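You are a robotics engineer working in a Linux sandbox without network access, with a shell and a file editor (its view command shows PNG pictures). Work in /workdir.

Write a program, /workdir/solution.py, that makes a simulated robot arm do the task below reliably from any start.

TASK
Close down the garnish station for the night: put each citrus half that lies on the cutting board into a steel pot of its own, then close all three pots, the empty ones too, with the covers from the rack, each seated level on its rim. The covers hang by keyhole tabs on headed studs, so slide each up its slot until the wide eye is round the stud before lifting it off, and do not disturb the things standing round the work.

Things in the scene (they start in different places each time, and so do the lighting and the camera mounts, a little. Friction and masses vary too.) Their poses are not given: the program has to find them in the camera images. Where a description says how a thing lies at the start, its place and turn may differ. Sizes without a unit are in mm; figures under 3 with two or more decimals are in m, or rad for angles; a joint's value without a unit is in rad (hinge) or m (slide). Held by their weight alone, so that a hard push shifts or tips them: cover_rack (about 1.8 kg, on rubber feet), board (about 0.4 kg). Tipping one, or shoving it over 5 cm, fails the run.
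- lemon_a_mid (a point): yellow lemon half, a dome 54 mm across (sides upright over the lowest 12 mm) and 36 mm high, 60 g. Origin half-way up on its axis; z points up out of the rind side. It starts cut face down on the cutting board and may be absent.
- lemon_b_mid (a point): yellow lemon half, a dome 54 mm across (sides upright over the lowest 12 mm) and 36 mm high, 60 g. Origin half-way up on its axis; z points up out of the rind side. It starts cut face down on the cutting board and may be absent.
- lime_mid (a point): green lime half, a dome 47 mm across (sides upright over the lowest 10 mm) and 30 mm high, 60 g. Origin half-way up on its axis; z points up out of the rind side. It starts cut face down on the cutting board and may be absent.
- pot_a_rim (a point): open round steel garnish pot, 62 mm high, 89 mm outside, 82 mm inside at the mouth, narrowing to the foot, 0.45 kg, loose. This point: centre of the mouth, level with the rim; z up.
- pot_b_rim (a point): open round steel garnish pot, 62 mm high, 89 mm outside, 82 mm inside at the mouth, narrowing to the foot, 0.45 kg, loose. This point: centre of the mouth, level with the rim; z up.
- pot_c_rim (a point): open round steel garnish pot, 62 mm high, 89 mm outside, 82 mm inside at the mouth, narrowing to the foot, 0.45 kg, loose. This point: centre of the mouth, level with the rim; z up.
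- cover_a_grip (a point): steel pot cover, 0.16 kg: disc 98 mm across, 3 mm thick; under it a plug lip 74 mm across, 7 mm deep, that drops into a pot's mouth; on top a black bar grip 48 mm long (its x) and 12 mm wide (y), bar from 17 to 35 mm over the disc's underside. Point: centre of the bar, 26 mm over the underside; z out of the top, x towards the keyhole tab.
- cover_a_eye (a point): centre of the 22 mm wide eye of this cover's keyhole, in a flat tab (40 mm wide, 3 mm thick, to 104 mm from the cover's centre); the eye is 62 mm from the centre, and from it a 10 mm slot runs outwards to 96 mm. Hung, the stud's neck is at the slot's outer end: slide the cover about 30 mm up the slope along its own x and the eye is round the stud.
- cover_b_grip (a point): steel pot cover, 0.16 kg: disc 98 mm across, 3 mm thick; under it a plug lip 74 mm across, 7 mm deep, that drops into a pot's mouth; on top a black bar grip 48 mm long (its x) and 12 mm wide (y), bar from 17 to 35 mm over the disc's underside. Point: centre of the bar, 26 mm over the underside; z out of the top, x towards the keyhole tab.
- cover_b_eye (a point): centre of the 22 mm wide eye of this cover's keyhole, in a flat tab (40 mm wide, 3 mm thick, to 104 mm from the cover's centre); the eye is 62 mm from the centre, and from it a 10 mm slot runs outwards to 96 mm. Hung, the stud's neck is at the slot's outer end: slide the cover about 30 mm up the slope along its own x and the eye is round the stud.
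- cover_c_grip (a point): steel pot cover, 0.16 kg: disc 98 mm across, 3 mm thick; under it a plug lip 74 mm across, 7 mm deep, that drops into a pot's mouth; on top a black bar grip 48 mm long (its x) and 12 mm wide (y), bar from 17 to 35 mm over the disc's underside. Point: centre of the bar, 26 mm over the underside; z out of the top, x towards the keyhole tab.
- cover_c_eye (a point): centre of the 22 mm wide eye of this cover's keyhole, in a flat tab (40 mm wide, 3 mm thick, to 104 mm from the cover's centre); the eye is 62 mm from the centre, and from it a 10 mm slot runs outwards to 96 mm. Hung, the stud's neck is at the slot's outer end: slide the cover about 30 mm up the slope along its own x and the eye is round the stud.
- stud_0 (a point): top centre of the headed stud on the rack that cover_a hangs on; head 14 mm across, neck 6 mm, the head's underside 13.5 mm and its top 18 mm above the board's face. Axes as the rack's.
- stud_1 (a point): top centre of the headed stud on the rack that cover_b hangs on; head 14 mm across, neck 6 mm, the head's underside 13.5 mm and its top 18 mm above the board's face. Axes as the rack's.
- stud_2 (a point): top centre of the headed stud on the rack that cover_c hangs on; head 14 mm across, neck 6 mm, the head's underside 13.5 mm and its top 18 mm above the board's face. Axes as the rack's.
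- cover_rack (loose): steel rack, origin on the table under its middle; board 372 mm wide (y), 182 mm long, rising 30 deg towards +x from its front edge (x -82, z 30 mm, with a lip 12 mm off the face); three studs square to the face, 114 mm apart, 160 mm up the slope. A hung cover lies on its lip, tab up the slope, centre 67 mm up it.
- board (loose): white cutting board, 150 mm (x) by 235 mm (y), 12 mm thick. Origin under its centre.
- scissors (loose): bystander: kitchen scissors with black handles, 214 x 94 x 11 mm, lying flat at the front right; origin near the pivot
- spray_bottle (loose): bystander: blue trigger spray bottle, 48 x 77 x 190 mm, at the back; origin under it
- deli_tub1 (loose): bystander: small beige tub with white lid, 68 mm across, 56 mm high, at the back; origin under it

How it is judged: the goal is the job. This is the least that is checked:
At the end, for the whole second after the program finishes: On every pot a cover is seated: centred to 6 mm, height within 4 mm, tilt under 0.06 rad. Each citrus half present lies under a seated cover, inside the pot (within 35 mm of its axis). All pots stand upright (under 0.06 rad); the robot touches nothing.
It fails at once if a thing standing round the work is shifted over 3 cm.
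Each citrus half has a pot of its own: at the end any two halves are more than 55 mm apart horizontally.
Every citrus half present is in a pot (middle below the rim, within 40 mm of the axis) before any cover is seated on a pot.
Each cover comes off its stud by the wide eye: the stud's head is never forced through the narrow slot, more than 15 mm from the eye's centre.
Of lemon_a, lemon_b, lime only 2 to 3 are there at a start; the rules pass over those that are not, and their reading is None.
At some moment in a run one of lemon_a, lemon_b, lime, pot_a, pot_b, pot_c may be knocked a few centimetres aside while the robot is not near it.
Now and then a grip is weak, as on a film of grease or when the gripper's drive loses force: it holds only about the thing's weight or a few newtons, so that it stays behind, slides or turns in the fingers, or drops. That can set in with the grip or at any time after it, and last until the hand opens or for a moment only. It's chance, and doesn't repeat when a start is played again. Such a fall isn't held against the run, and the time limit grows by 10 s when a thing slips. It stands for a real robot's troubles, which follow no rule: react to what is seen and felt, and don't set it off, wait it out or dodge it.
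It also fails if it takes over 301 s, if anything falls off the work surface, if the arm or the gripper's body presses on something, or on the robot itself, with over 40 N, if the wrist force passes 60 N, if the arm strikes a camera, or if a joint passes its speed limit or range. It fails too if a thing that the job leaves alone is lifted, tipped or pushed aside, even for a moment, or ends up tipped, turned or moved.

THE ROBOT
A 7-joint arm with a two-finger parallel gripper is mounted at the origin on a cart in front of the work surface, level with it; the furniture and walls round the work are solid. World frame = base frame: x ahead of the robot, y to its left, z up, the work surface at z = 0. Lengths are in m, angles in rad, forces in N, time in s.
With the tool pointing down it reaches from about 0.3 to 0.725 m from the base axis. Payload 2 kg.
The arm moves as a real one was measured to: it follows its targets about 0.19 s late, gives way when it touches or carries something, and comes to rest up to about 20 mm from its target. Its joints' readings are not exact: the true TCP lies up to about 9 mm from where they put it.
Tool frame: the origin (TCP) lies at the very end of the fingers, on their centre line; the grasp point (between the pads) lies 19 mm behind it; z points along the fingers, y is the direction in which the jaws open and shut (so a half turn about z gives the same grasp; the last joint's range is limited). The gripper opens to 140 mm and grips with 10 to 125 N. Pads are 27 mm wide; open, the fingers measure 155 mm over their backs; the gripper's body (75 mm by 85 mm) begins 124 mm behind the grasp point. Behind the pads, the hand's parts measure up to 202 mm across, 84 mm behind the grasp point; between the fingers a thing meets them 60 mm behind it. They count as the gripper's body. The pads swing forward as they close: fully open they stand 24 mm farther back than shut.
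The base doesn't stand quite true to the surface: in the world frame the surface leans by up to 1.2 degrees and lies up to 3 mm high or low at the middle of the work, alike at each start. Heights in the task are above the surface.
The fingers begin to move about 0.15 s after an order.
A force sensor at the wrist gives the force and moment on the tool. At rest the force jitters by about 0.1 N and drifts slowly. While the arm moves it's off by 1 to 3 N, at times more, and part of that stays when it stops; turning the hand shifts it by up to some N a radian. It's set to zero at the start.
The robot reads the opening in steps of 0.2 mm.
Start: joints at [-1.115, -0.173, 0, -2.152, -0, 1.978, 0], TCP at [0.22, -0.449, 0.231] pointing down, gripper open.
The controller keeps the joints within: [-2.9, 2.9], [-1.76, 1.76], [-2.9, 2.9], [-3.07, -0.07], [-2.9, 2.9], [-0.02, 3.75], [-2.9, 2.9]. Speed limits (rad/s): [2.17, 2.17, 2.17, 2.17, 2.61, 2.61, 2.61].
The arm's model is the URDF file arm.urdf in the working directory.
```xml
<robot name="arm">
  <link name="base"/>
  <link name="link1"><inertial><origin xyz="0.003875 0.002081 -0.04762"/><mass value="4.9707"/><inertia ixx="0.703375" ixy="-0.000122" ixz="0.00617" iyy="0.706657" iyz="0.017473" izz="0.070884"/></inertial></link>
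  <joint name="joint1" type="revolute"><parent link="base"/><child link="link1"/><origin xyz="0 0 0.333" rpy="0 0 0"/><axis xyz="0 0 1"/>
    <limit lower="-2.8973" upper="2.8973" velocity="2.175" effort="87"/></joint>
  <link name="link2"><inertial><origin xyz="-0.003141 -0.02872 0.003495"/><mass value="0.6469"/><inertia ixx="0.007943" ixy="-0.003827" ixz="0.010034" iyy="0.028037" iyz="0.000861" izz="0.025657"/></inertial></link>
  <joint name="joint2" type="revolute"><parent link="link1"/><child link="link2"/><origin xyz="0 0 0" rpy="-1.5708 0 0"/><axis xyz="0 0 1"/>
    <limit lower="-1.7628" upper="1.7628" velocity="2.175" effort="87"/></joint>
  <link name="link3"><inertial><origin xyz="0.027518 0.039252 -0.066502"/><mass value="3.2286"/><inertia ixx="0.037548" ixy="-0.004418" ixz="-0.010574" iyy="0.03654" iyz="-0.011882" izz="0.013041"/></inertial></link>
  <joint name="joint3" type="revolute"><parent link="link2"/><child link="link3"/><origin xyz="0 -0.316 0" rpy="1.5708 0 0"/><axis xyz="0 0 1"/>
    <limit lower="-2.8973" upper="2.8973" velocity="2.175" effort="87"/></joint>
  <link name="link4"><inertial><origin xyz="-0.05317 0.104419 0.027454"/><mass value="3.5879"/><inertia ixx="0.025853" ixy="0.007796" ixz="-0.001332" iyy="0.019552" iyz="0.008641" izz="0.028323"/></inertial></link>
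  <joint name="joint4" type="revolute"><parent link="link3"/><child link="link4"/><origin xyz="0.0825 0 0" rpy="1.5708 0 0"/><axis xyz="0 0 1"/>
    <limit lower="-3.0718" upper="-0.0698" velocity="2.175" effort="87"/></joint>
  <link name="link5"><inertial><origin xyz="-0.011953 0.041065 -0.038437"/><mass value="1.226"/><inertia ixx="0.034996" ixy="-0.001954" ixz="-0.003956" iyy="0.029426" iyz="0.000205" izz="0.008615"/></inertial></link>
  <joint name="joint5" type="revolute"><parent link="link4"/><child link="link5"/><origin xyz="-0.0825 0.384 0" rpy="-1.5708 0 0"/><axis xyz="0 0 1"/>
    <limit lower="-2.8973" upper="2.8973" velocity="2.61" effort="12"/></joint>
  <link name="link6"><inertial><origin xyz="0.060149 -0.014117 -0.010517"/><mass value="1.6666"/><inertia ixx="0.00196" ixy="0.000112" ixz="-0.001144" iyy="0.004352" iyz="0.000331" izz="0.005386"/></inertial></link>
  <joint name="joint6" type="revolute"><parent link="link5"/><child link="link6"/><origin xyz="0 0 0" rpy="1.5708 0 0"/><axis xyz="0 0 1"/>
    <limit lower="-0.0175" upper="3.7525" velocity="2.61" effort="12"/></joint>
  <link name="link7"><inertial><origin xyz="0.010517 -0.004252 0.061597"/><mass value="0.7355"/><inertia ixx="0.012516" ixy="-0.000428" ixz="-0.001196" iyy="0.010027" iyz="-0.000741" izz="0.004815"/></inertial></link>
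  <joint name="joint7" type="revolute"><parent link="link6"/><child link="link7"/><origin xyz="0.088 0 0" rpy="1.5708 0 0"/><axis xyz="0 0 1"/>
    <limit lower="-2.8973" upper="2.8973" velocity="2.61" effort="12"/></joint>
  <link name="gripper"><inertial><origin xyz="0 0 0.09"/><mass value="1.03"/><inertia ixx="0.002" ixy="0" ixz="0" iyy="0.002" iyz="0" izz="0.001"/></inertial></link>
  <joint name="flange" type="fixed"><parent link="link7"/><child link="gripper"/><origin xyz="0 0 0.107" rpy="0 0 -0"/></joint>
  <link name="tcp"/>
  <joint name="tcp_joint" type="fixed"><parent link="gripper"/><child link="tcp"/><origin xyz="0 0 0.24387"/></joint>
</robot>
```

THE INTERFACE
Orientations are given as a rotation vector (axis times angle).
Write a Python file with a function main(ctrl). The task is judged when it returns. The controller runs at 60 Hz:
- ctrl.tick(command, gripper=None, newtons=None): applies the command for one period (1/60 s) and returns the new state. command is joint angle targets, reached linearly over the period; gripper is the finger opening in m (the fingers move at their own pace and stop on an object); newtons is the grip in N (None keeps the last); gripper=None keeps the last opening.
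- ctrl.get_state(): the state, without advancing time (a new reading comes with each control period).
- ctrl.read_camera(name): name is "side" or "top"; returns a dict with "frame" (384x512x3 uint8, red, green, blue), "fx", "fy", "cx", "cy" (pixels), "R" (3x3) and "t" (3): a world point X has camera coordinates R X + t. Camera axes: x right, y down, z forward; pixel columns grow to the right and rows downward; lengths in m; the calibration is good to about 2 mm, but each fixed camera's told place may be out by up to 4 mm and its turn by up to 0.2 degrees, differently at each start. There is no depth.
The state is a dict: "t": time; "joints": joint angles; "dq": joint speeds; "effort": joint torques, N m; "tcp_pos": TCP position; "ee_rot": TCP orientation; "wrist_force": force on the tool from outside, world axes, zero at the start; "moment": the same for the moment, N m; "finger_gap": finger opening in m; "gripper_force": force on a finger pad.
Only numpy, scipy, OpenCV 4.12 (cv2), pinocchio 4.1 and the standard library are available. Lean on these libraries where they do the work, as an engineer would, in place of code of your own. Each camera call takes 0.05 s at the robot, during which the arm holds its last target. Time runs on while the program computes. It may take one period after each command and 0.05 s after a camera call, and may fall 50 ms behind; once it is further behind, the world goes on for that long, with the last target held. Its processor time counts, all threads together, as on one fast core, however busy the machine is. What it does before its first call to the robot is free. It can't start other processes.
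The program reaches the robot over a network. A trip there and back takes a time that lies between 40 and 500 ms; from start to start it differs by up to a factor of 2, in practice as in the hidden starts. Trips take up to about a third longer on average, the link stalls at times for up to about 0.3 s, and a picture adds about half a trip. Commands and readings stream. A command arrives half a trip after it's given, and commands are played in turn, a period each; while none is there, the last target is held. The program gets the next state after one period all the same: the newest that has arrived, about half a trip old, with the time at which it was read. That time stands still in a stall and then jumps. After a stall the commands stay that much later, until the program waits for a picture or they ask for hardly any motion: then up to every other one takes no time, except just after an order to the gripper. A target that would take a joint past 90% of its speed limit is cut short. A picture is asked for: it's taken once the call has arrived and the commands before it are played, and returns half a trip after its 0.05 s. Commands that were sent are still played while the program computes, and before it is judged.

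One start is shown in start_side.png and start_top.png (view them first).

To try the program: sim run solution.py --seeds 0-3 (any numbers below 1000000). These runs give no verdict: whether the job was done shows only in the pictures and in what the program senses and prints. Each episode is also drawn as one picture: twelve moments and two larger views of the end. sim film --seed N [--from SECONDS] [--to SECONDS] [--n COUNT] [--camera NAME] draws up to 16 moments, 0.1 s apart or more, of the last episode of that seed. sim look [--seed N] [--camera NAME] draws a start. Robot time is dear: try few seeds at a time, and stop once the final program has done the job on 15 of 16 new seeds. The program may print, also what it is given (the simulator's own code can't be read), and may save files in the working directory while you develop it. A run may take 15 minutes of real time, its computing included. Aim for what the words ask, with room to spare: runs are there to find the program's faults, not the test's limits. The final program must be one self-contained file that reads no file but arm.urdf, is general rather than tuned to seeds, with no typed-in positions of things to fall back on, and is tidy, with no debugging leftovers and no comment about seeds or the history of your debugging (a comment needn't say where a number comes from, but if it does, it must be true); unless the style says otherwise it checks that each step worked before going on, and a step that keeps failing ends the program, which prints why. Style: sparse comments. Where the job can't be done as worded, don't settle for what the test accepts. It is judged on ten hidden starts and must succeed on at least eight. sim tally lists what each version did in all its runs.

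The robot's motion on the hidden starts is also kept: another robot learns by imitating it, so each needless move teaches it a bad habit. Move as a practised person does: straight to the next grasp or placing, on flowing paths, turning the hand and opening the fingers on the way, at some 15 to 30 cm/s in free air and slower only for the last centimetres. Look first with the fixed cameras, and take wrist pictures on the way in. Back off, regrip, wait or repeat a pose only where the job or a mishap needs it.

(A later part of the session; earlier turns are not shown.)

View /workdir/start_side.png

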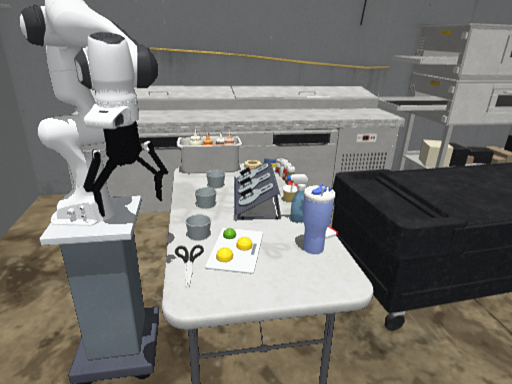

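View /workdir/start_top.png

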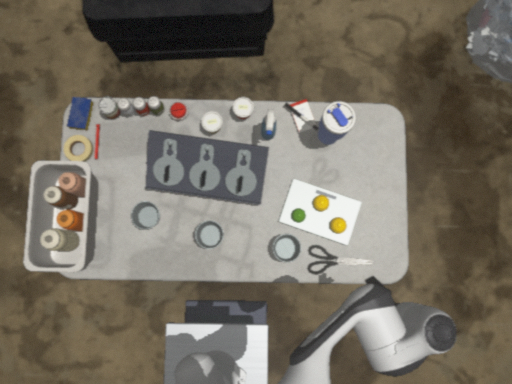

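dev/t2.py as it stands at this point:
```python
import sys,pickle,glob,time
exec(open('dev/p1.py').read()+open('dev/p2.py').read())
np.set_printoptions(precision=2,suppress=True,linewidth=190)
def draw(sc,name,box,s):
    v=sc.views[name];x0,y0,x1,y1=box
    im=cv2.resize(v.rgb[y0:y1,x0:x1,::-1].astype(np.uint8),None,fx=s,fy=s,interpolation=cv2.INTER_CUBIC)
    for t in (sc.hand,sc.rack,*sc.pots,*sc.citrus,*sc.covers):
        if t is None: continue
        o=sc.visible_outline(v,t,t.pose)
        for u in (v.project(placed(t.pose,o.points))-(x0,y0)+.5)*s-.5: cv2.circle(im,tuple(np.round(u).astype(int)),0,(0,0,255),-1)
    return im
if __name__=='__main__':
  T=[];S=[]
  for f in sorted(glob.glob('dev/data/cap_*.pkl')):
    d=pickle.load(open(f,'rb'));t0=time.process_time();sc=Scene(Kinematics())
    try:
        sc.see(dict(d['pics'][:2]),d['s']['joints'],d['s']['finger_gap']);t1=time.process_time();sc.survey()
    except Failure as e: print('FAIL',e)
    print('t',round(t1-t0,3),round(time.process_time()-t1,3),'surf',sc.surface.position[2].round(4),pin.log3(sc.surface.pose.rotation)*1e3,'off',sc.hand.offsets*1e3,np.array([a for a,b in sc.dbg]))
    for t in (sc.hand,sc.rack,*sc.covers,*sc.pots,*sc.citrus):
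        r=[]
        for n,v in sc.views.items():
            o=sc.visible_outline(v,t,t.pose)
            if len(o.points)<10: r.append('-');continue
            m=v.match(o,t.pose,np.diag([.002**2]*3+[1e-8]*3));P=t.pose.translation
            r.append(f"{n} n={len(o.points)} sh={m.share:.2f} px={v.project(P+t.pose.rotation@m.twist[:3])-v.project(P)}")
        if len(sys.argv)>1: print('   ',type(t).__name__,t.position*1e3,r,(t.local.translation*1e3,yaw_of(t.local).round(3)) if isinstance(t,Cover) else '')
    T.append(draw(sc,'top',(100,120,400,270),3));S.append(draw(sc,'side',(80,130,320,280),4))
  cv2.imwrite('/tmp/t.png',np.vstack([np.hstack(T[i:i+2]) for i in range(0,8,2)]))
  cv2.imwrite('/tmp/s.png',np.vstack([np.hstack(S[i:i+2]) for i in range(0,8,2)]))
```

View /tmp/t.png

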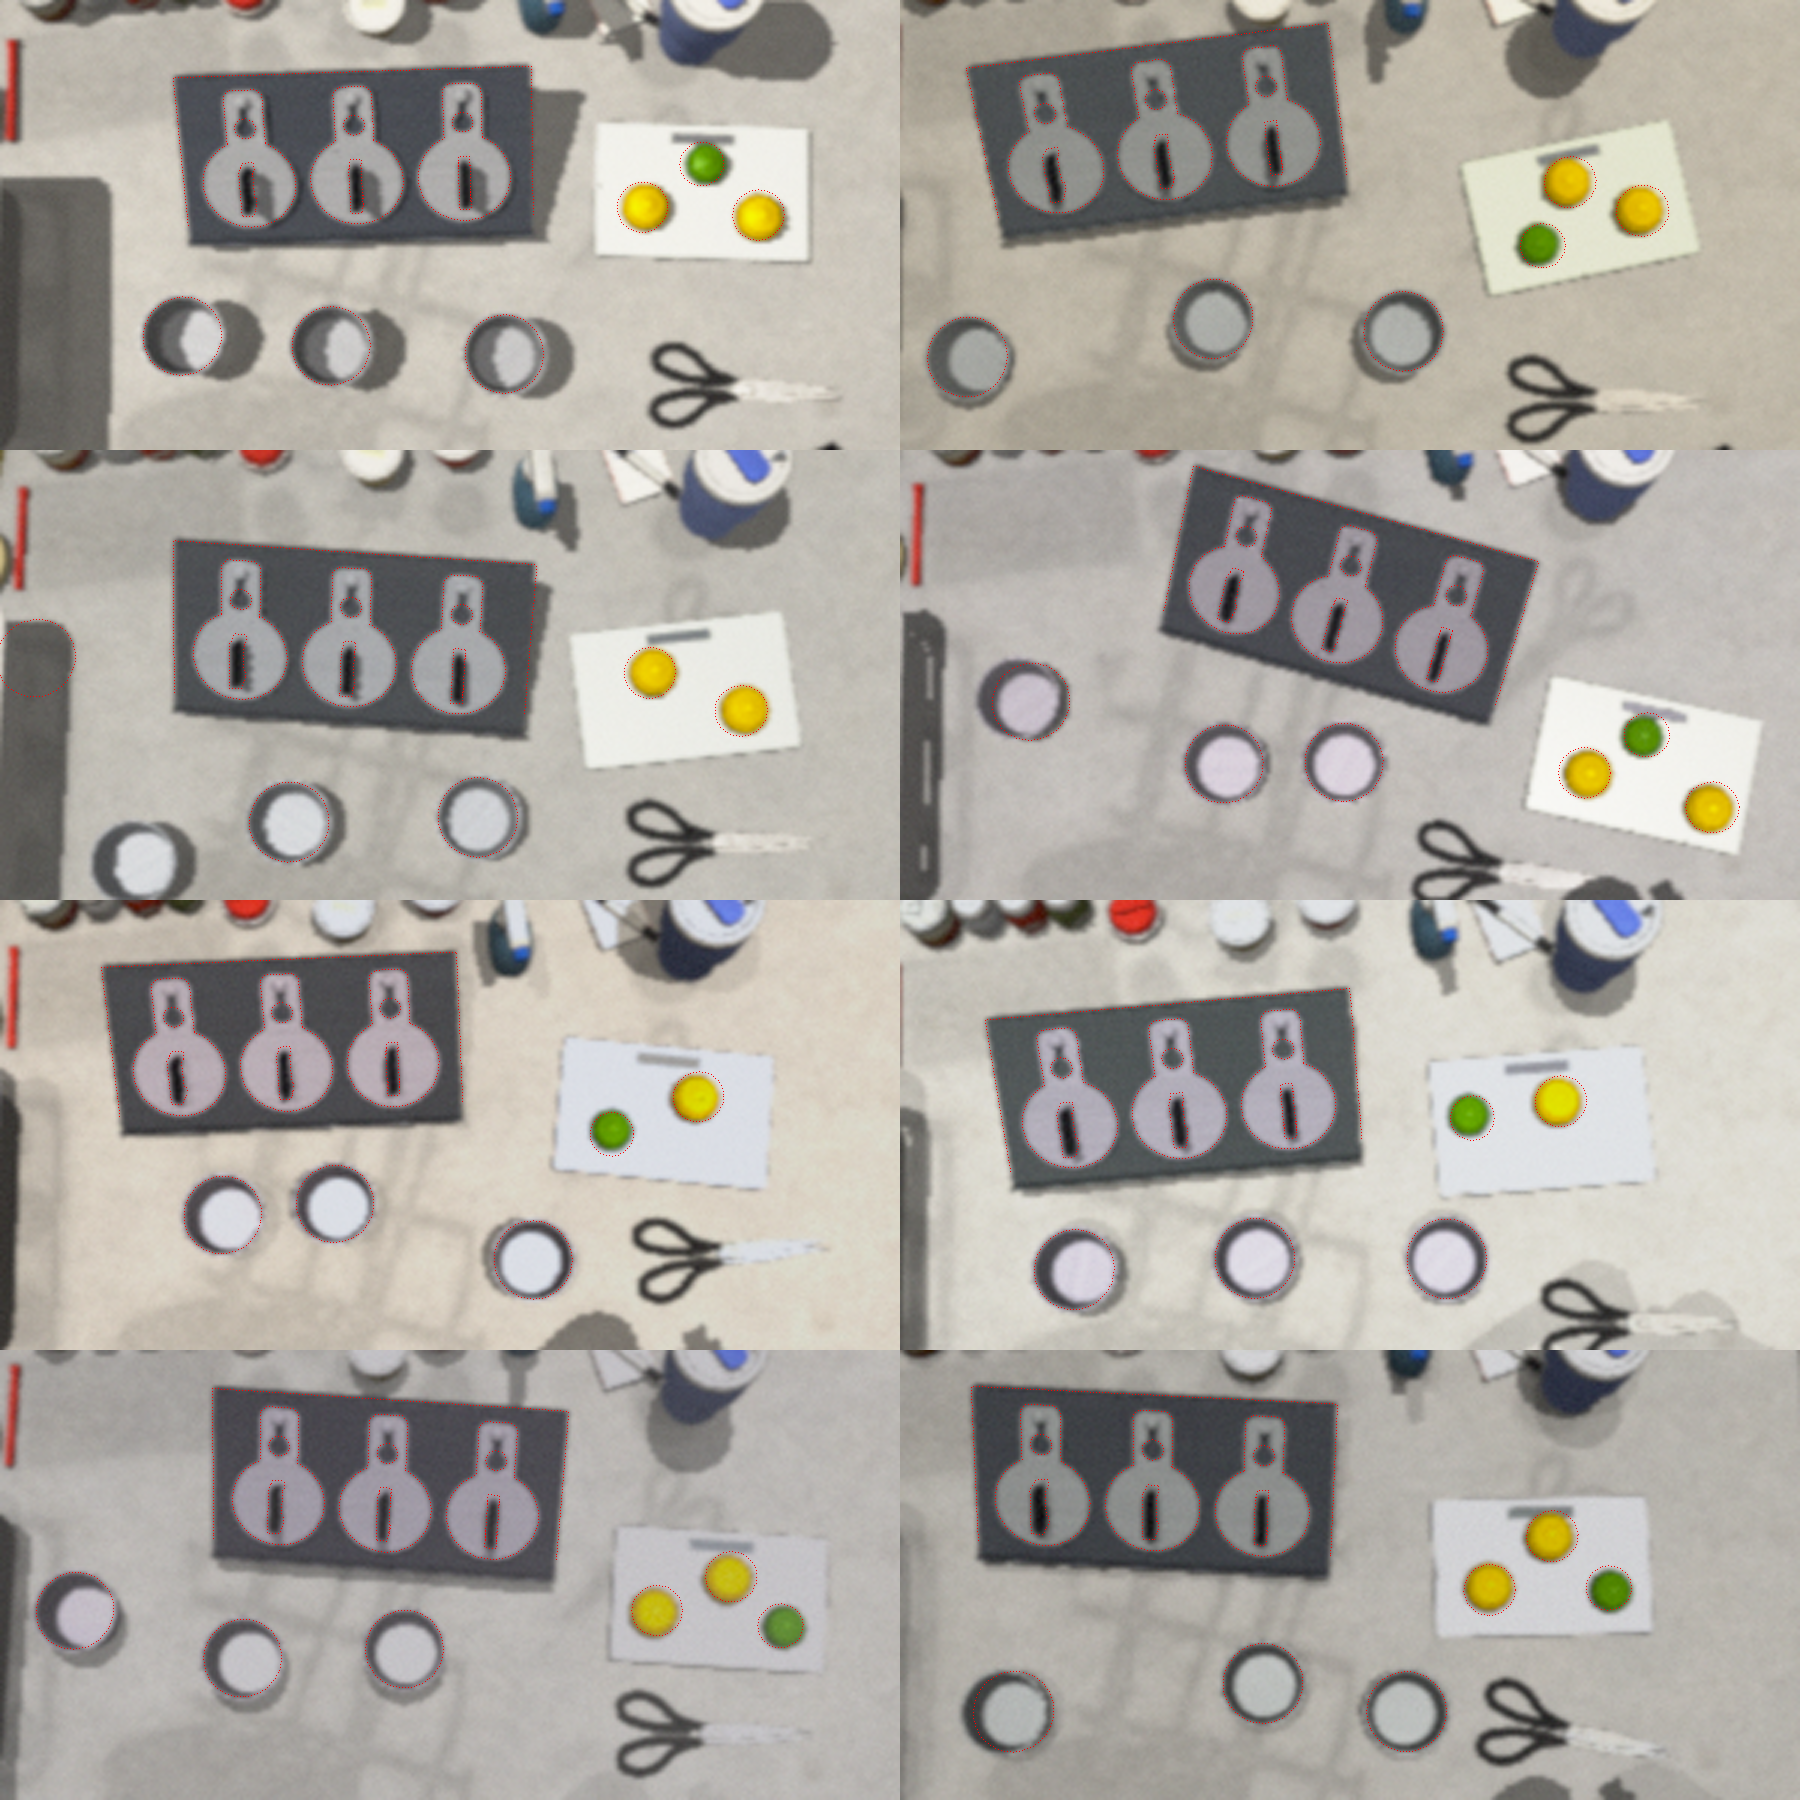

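```bash
cd /workdir; cat > dev/t3.py <<'E'
exec(open('dev/t2.py').read().split("if __name__")[0])
# mean radial profiles and edge offsets
prof={}
def add(k,v): prof.setdefault(k,[]).append(v)
def off(v,at,o,win=2.0):
    px,n=v.image_of(placed(at,o.points),o.tangents@at.rotation.T);s=np.arange(-win,win+.01,.1)[:,None]
    r=v.response(px+s[...,None]*n,n,o.kinds);pk=r.max(0);b=r.argmax(0);c=np.clip(r-.6*pk,0,None)*(np.abs(s-s[b,0])<1.1)
    return np.where((pk>20)&(b>0)&(b<len(s)-1),(c*s).sum(0)/(c.sum(0)+1e-9),np.nan)*v.in_camera(at.translation)[2]/v.focal[0]*1e3
ims=[]
for f in sorted(glob.glob('dev/data/cap_*.pkl')):
    d=pickle.load(open(f,'rb'));sc=Scene(Kinematics());sc.see(dict(d['pics'][:2]),d['s']['joints'],d['s']['finger_gap']);sc.survey()
    for n,v in sc.views.items():
        for t in (sc.rack,*sc.covers,*sc.pots):
            o=sc.visible_outline(v,t,t.pose);add((type(t).__name__,n),np.c_[o.points*1e3,o.kinds,off(v,t.pose,o)])
    v=sc.views['top']
    for t in sc.pots:
        for nm,r,z,k in (('floor',.033,.004,BRIGHT),):
            o=v.trace(t.pose,[ring(r,z)],k);add((nm,'top'),np.c_[o.points*1e3,o.kinds,off(v,t.pose,o)])
    if len(ims)<2: ims.append(draw(sc,'side',(180,155,300,265),8))
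cv2.imwrite('/tmp/s.png',np.hstack(ims))
for k,v in prof.items():
    a=np.vstack(v);print(k)
    for kind in np.unique(a[:,3]):
        b=a[a[:,3]==kind]
        key=np.c_[np.round(b[:,0]/(60 if k[0]=='Rack' else 20)),np.round(b[:,1]/(150 if k[0]=='Rack' else 30)),np.round(b[:,2]/(1e3 if k[0]=='Rack' else 12))]
        print('  kind',kind,end=': ')
        for u in np.unique(key,axis=0):
            c=b[(key==u).all(1)];ok=np.isfinite(c[:,4])
            if len(c)>25: print(c[:,:3].mean(0).round().astype(int).tolist(),f'{np.median(c[ok,4]) if ok.any() else np.nan:.1f}({ok.mean():.1f})',end=' ')
        print()
E
python3 dev/t3.py
```

View /tmp/s.png

```text
('Rack', 'top')
  kind 0.0: [-50, -186, 49] -0.6(0.8) [-50, 186, 48] -0.4(1.0) [0, -186, 77] -0.5(0.7) [0, 186, 77] -0.3(1.0) [69, -148, 117] 1.7(0.9) [76, 0, 121] 2.3(1.0) [69, 147, 117] 2.5(1.0) 
('Cover', 'top')
  kind 0.0: [59, 0, 3] -0.7(1.0) [72, 0, 3] -0.8(0.6) 
  kind 1.0: [-39, -28, 3] 0.4(1.0) [-48, 0, 3] 0.8(1.0) [-39, 28, 3] 0.5(1.0) [-15, -47, 3] 0.2(1.0) [-25, -42, 3] 0.3(1.0) [-25, 42, 3] 0.2(1.0) [-15, 47, 3] 0.1(1.0) [0, -49, 3] -0.0(1.0) [0, 49, 3] -0.0(1.0) [15, -47, 3] -0.4(1.0) [25, -42, 3] -0.5(1.0) [25, 42, 3] -0.4(1.0) [14, 47, 3] -0.3(1.0) [40, -28, 3] -0.4(1.0) [40, 28, 3] -0.5(1.0) [60, -20, 3] 0.8(1.0) [60, 20, 3] 0.8(1.0) [80, -20, 3] 0.6(1.0) [80, 20, 3] 0.6(1.0) [98, -19, 3] -0.9(1.0) [104, 0, 3] -0.8(1.0) [97, 19, 3] -0.9(1.0) 
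  kind 3.0: [-20, -4, 3] -2.1(0.8) [-20, -3, 15] -1.3(0.9) [-24, -5, 24] -1.8(0.8) [-21, 2, 35] -1.9(0.6) [0, -4, 17] -1.4(0.9) [0, 4, 35] -1.9(1.0) [22, -1, 3] -5.8(0.0) [19, -1, 15] -1.3(0.4) [24, 4, 24] -4.0(0.4) [18, 4, 35] -2.1(0.9) 
('Pot', 'top')
  kind 0.0: [-34, -22, 62] 0.2(0.5) [-40, 0, 62] 0.4(0.8) [-34, 22, 62] 0.1(0.9) [-21, -35, 62] 0.6(0.5) [-20, 35, 62] 0.1(0.8) [0, -40, 62] 0.0(0.6) [0, 40, 62] 0.3(0.8) [21, -35, 62] -0.2(0.8) [21, 35, 62] 0.1(0.9) [35, -21, 62] -0.2(1.0) [40, 1, 62] -0.2(1.0) [34, 22, 62] 0.0(0.9) 
('Rack', 'side')
  kind 0.0: [-50, -186, 48] 3.1(0.6) [0, -186, 77] 2.9(0.7) [20, 186, 89] 0.4(0.8) [63, -161, 114] 0.3(0.8) [76, 1, 121] -0.8(0.8) [65, 158, 115] 0.4(0.5) 
('Cover', 'side')
  kind 1.0: [-40, -27, 3] -0.5(1.0) [-48, 1, 3] -0.5(1.0) [-39, 28, 3] 1.2(1.0) [0, -49, 3] -0.6(1.0) [25, -42, 3] -0.2(1.0) [25, 42, 3] 1.8(0.9) [40, -27, 3] 0.3(1.0) [40, 27, 3] 2.1(1.0) [60, -20, 3] 1.2(1.0) [60, 20, 3] 3.2(1.0) [80, -20, 3] 0.8(1.0) [80, 20, 3] 2.9(1.0) [97, -19, 3] -0.2(1.0) [104, 1, 3] 0.5(1.0) [97, 19, 3] 2.8(1.0) 
  kind 3.0: [-19, -3, 3] -1.5(0.2) [-20, -2, 13] -1.8(0.8) [-24, -5, 24] -2.3(1.0) [-20, 3, 35] -1.3(0.9) [0, -6, 17] -4.4(1.0) [0, 6, 35] -1.2(1.0) [21, -3, 3] -3.5(0.3) [20, -1, 13] -1.5(0.8) [24, 5, 24] -1.4(1.0) [19, 5, 34] -1.6(0.8) 
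('Pot', 'side')
  kind 0.0: [-39, 0, 24] -0.5(0.9) [-40, 0, 36] -0.3(1.0) [-41, 0, 48] 0.8(0.9) [-42, 3, 60] -2.4(0.9) [-35, 24, 62] -2.7(0.9) [-20, 37, 62] -2.3(0.6) [0, 42, 62] -2.2(0.5) [20, 37, 62] -1.6(0.5) [38, -7, 24] 0.9(1.0) [39, -7, 36] 1.3(1.0) [41, -8, 48] 1.9(0.9) [42, -1, 60] -1.0(0.9) [35, 24, 62] -1.7(0.8) 
  kind 4.0: [-35, -24, 62] -1.4(0.6) [-42, 0, 62] -0.9(0.3) [-35, 24, 62] 0.2(0.4) [-20, -37, 62] -1.3(0.6) [-20, 37, 62] 1.1(0.4) [0, -42, 62] -1.7(0.6) [0, 42, 62] 0.5(0.5) [20, -37, 62] -1.4(0.7) [20, 37, 62] 0.3(0.4) [35, -24, 62] -1.0(0.6) [42, 0, 62] -0.1(0.3) [35, 24, 62] 0.5(0.4) 
('floor', 'top')
  kind 1.0: [-32, 0, 4] -1.3(0.9) [-21, -25, 4] -1.3(0.8) [-21, 24, 4] -0.2(0.9) [0, -32, 4] -0.7(0.8) [0, 32, 4] 0.7(0.8) [20, -25, 4] -0.3(0.9) [30, -7, 4] 0.3(0.9) [21, 24, 4] 0.7(0.8) [32, 1, 4] 0.3(0.9)
```

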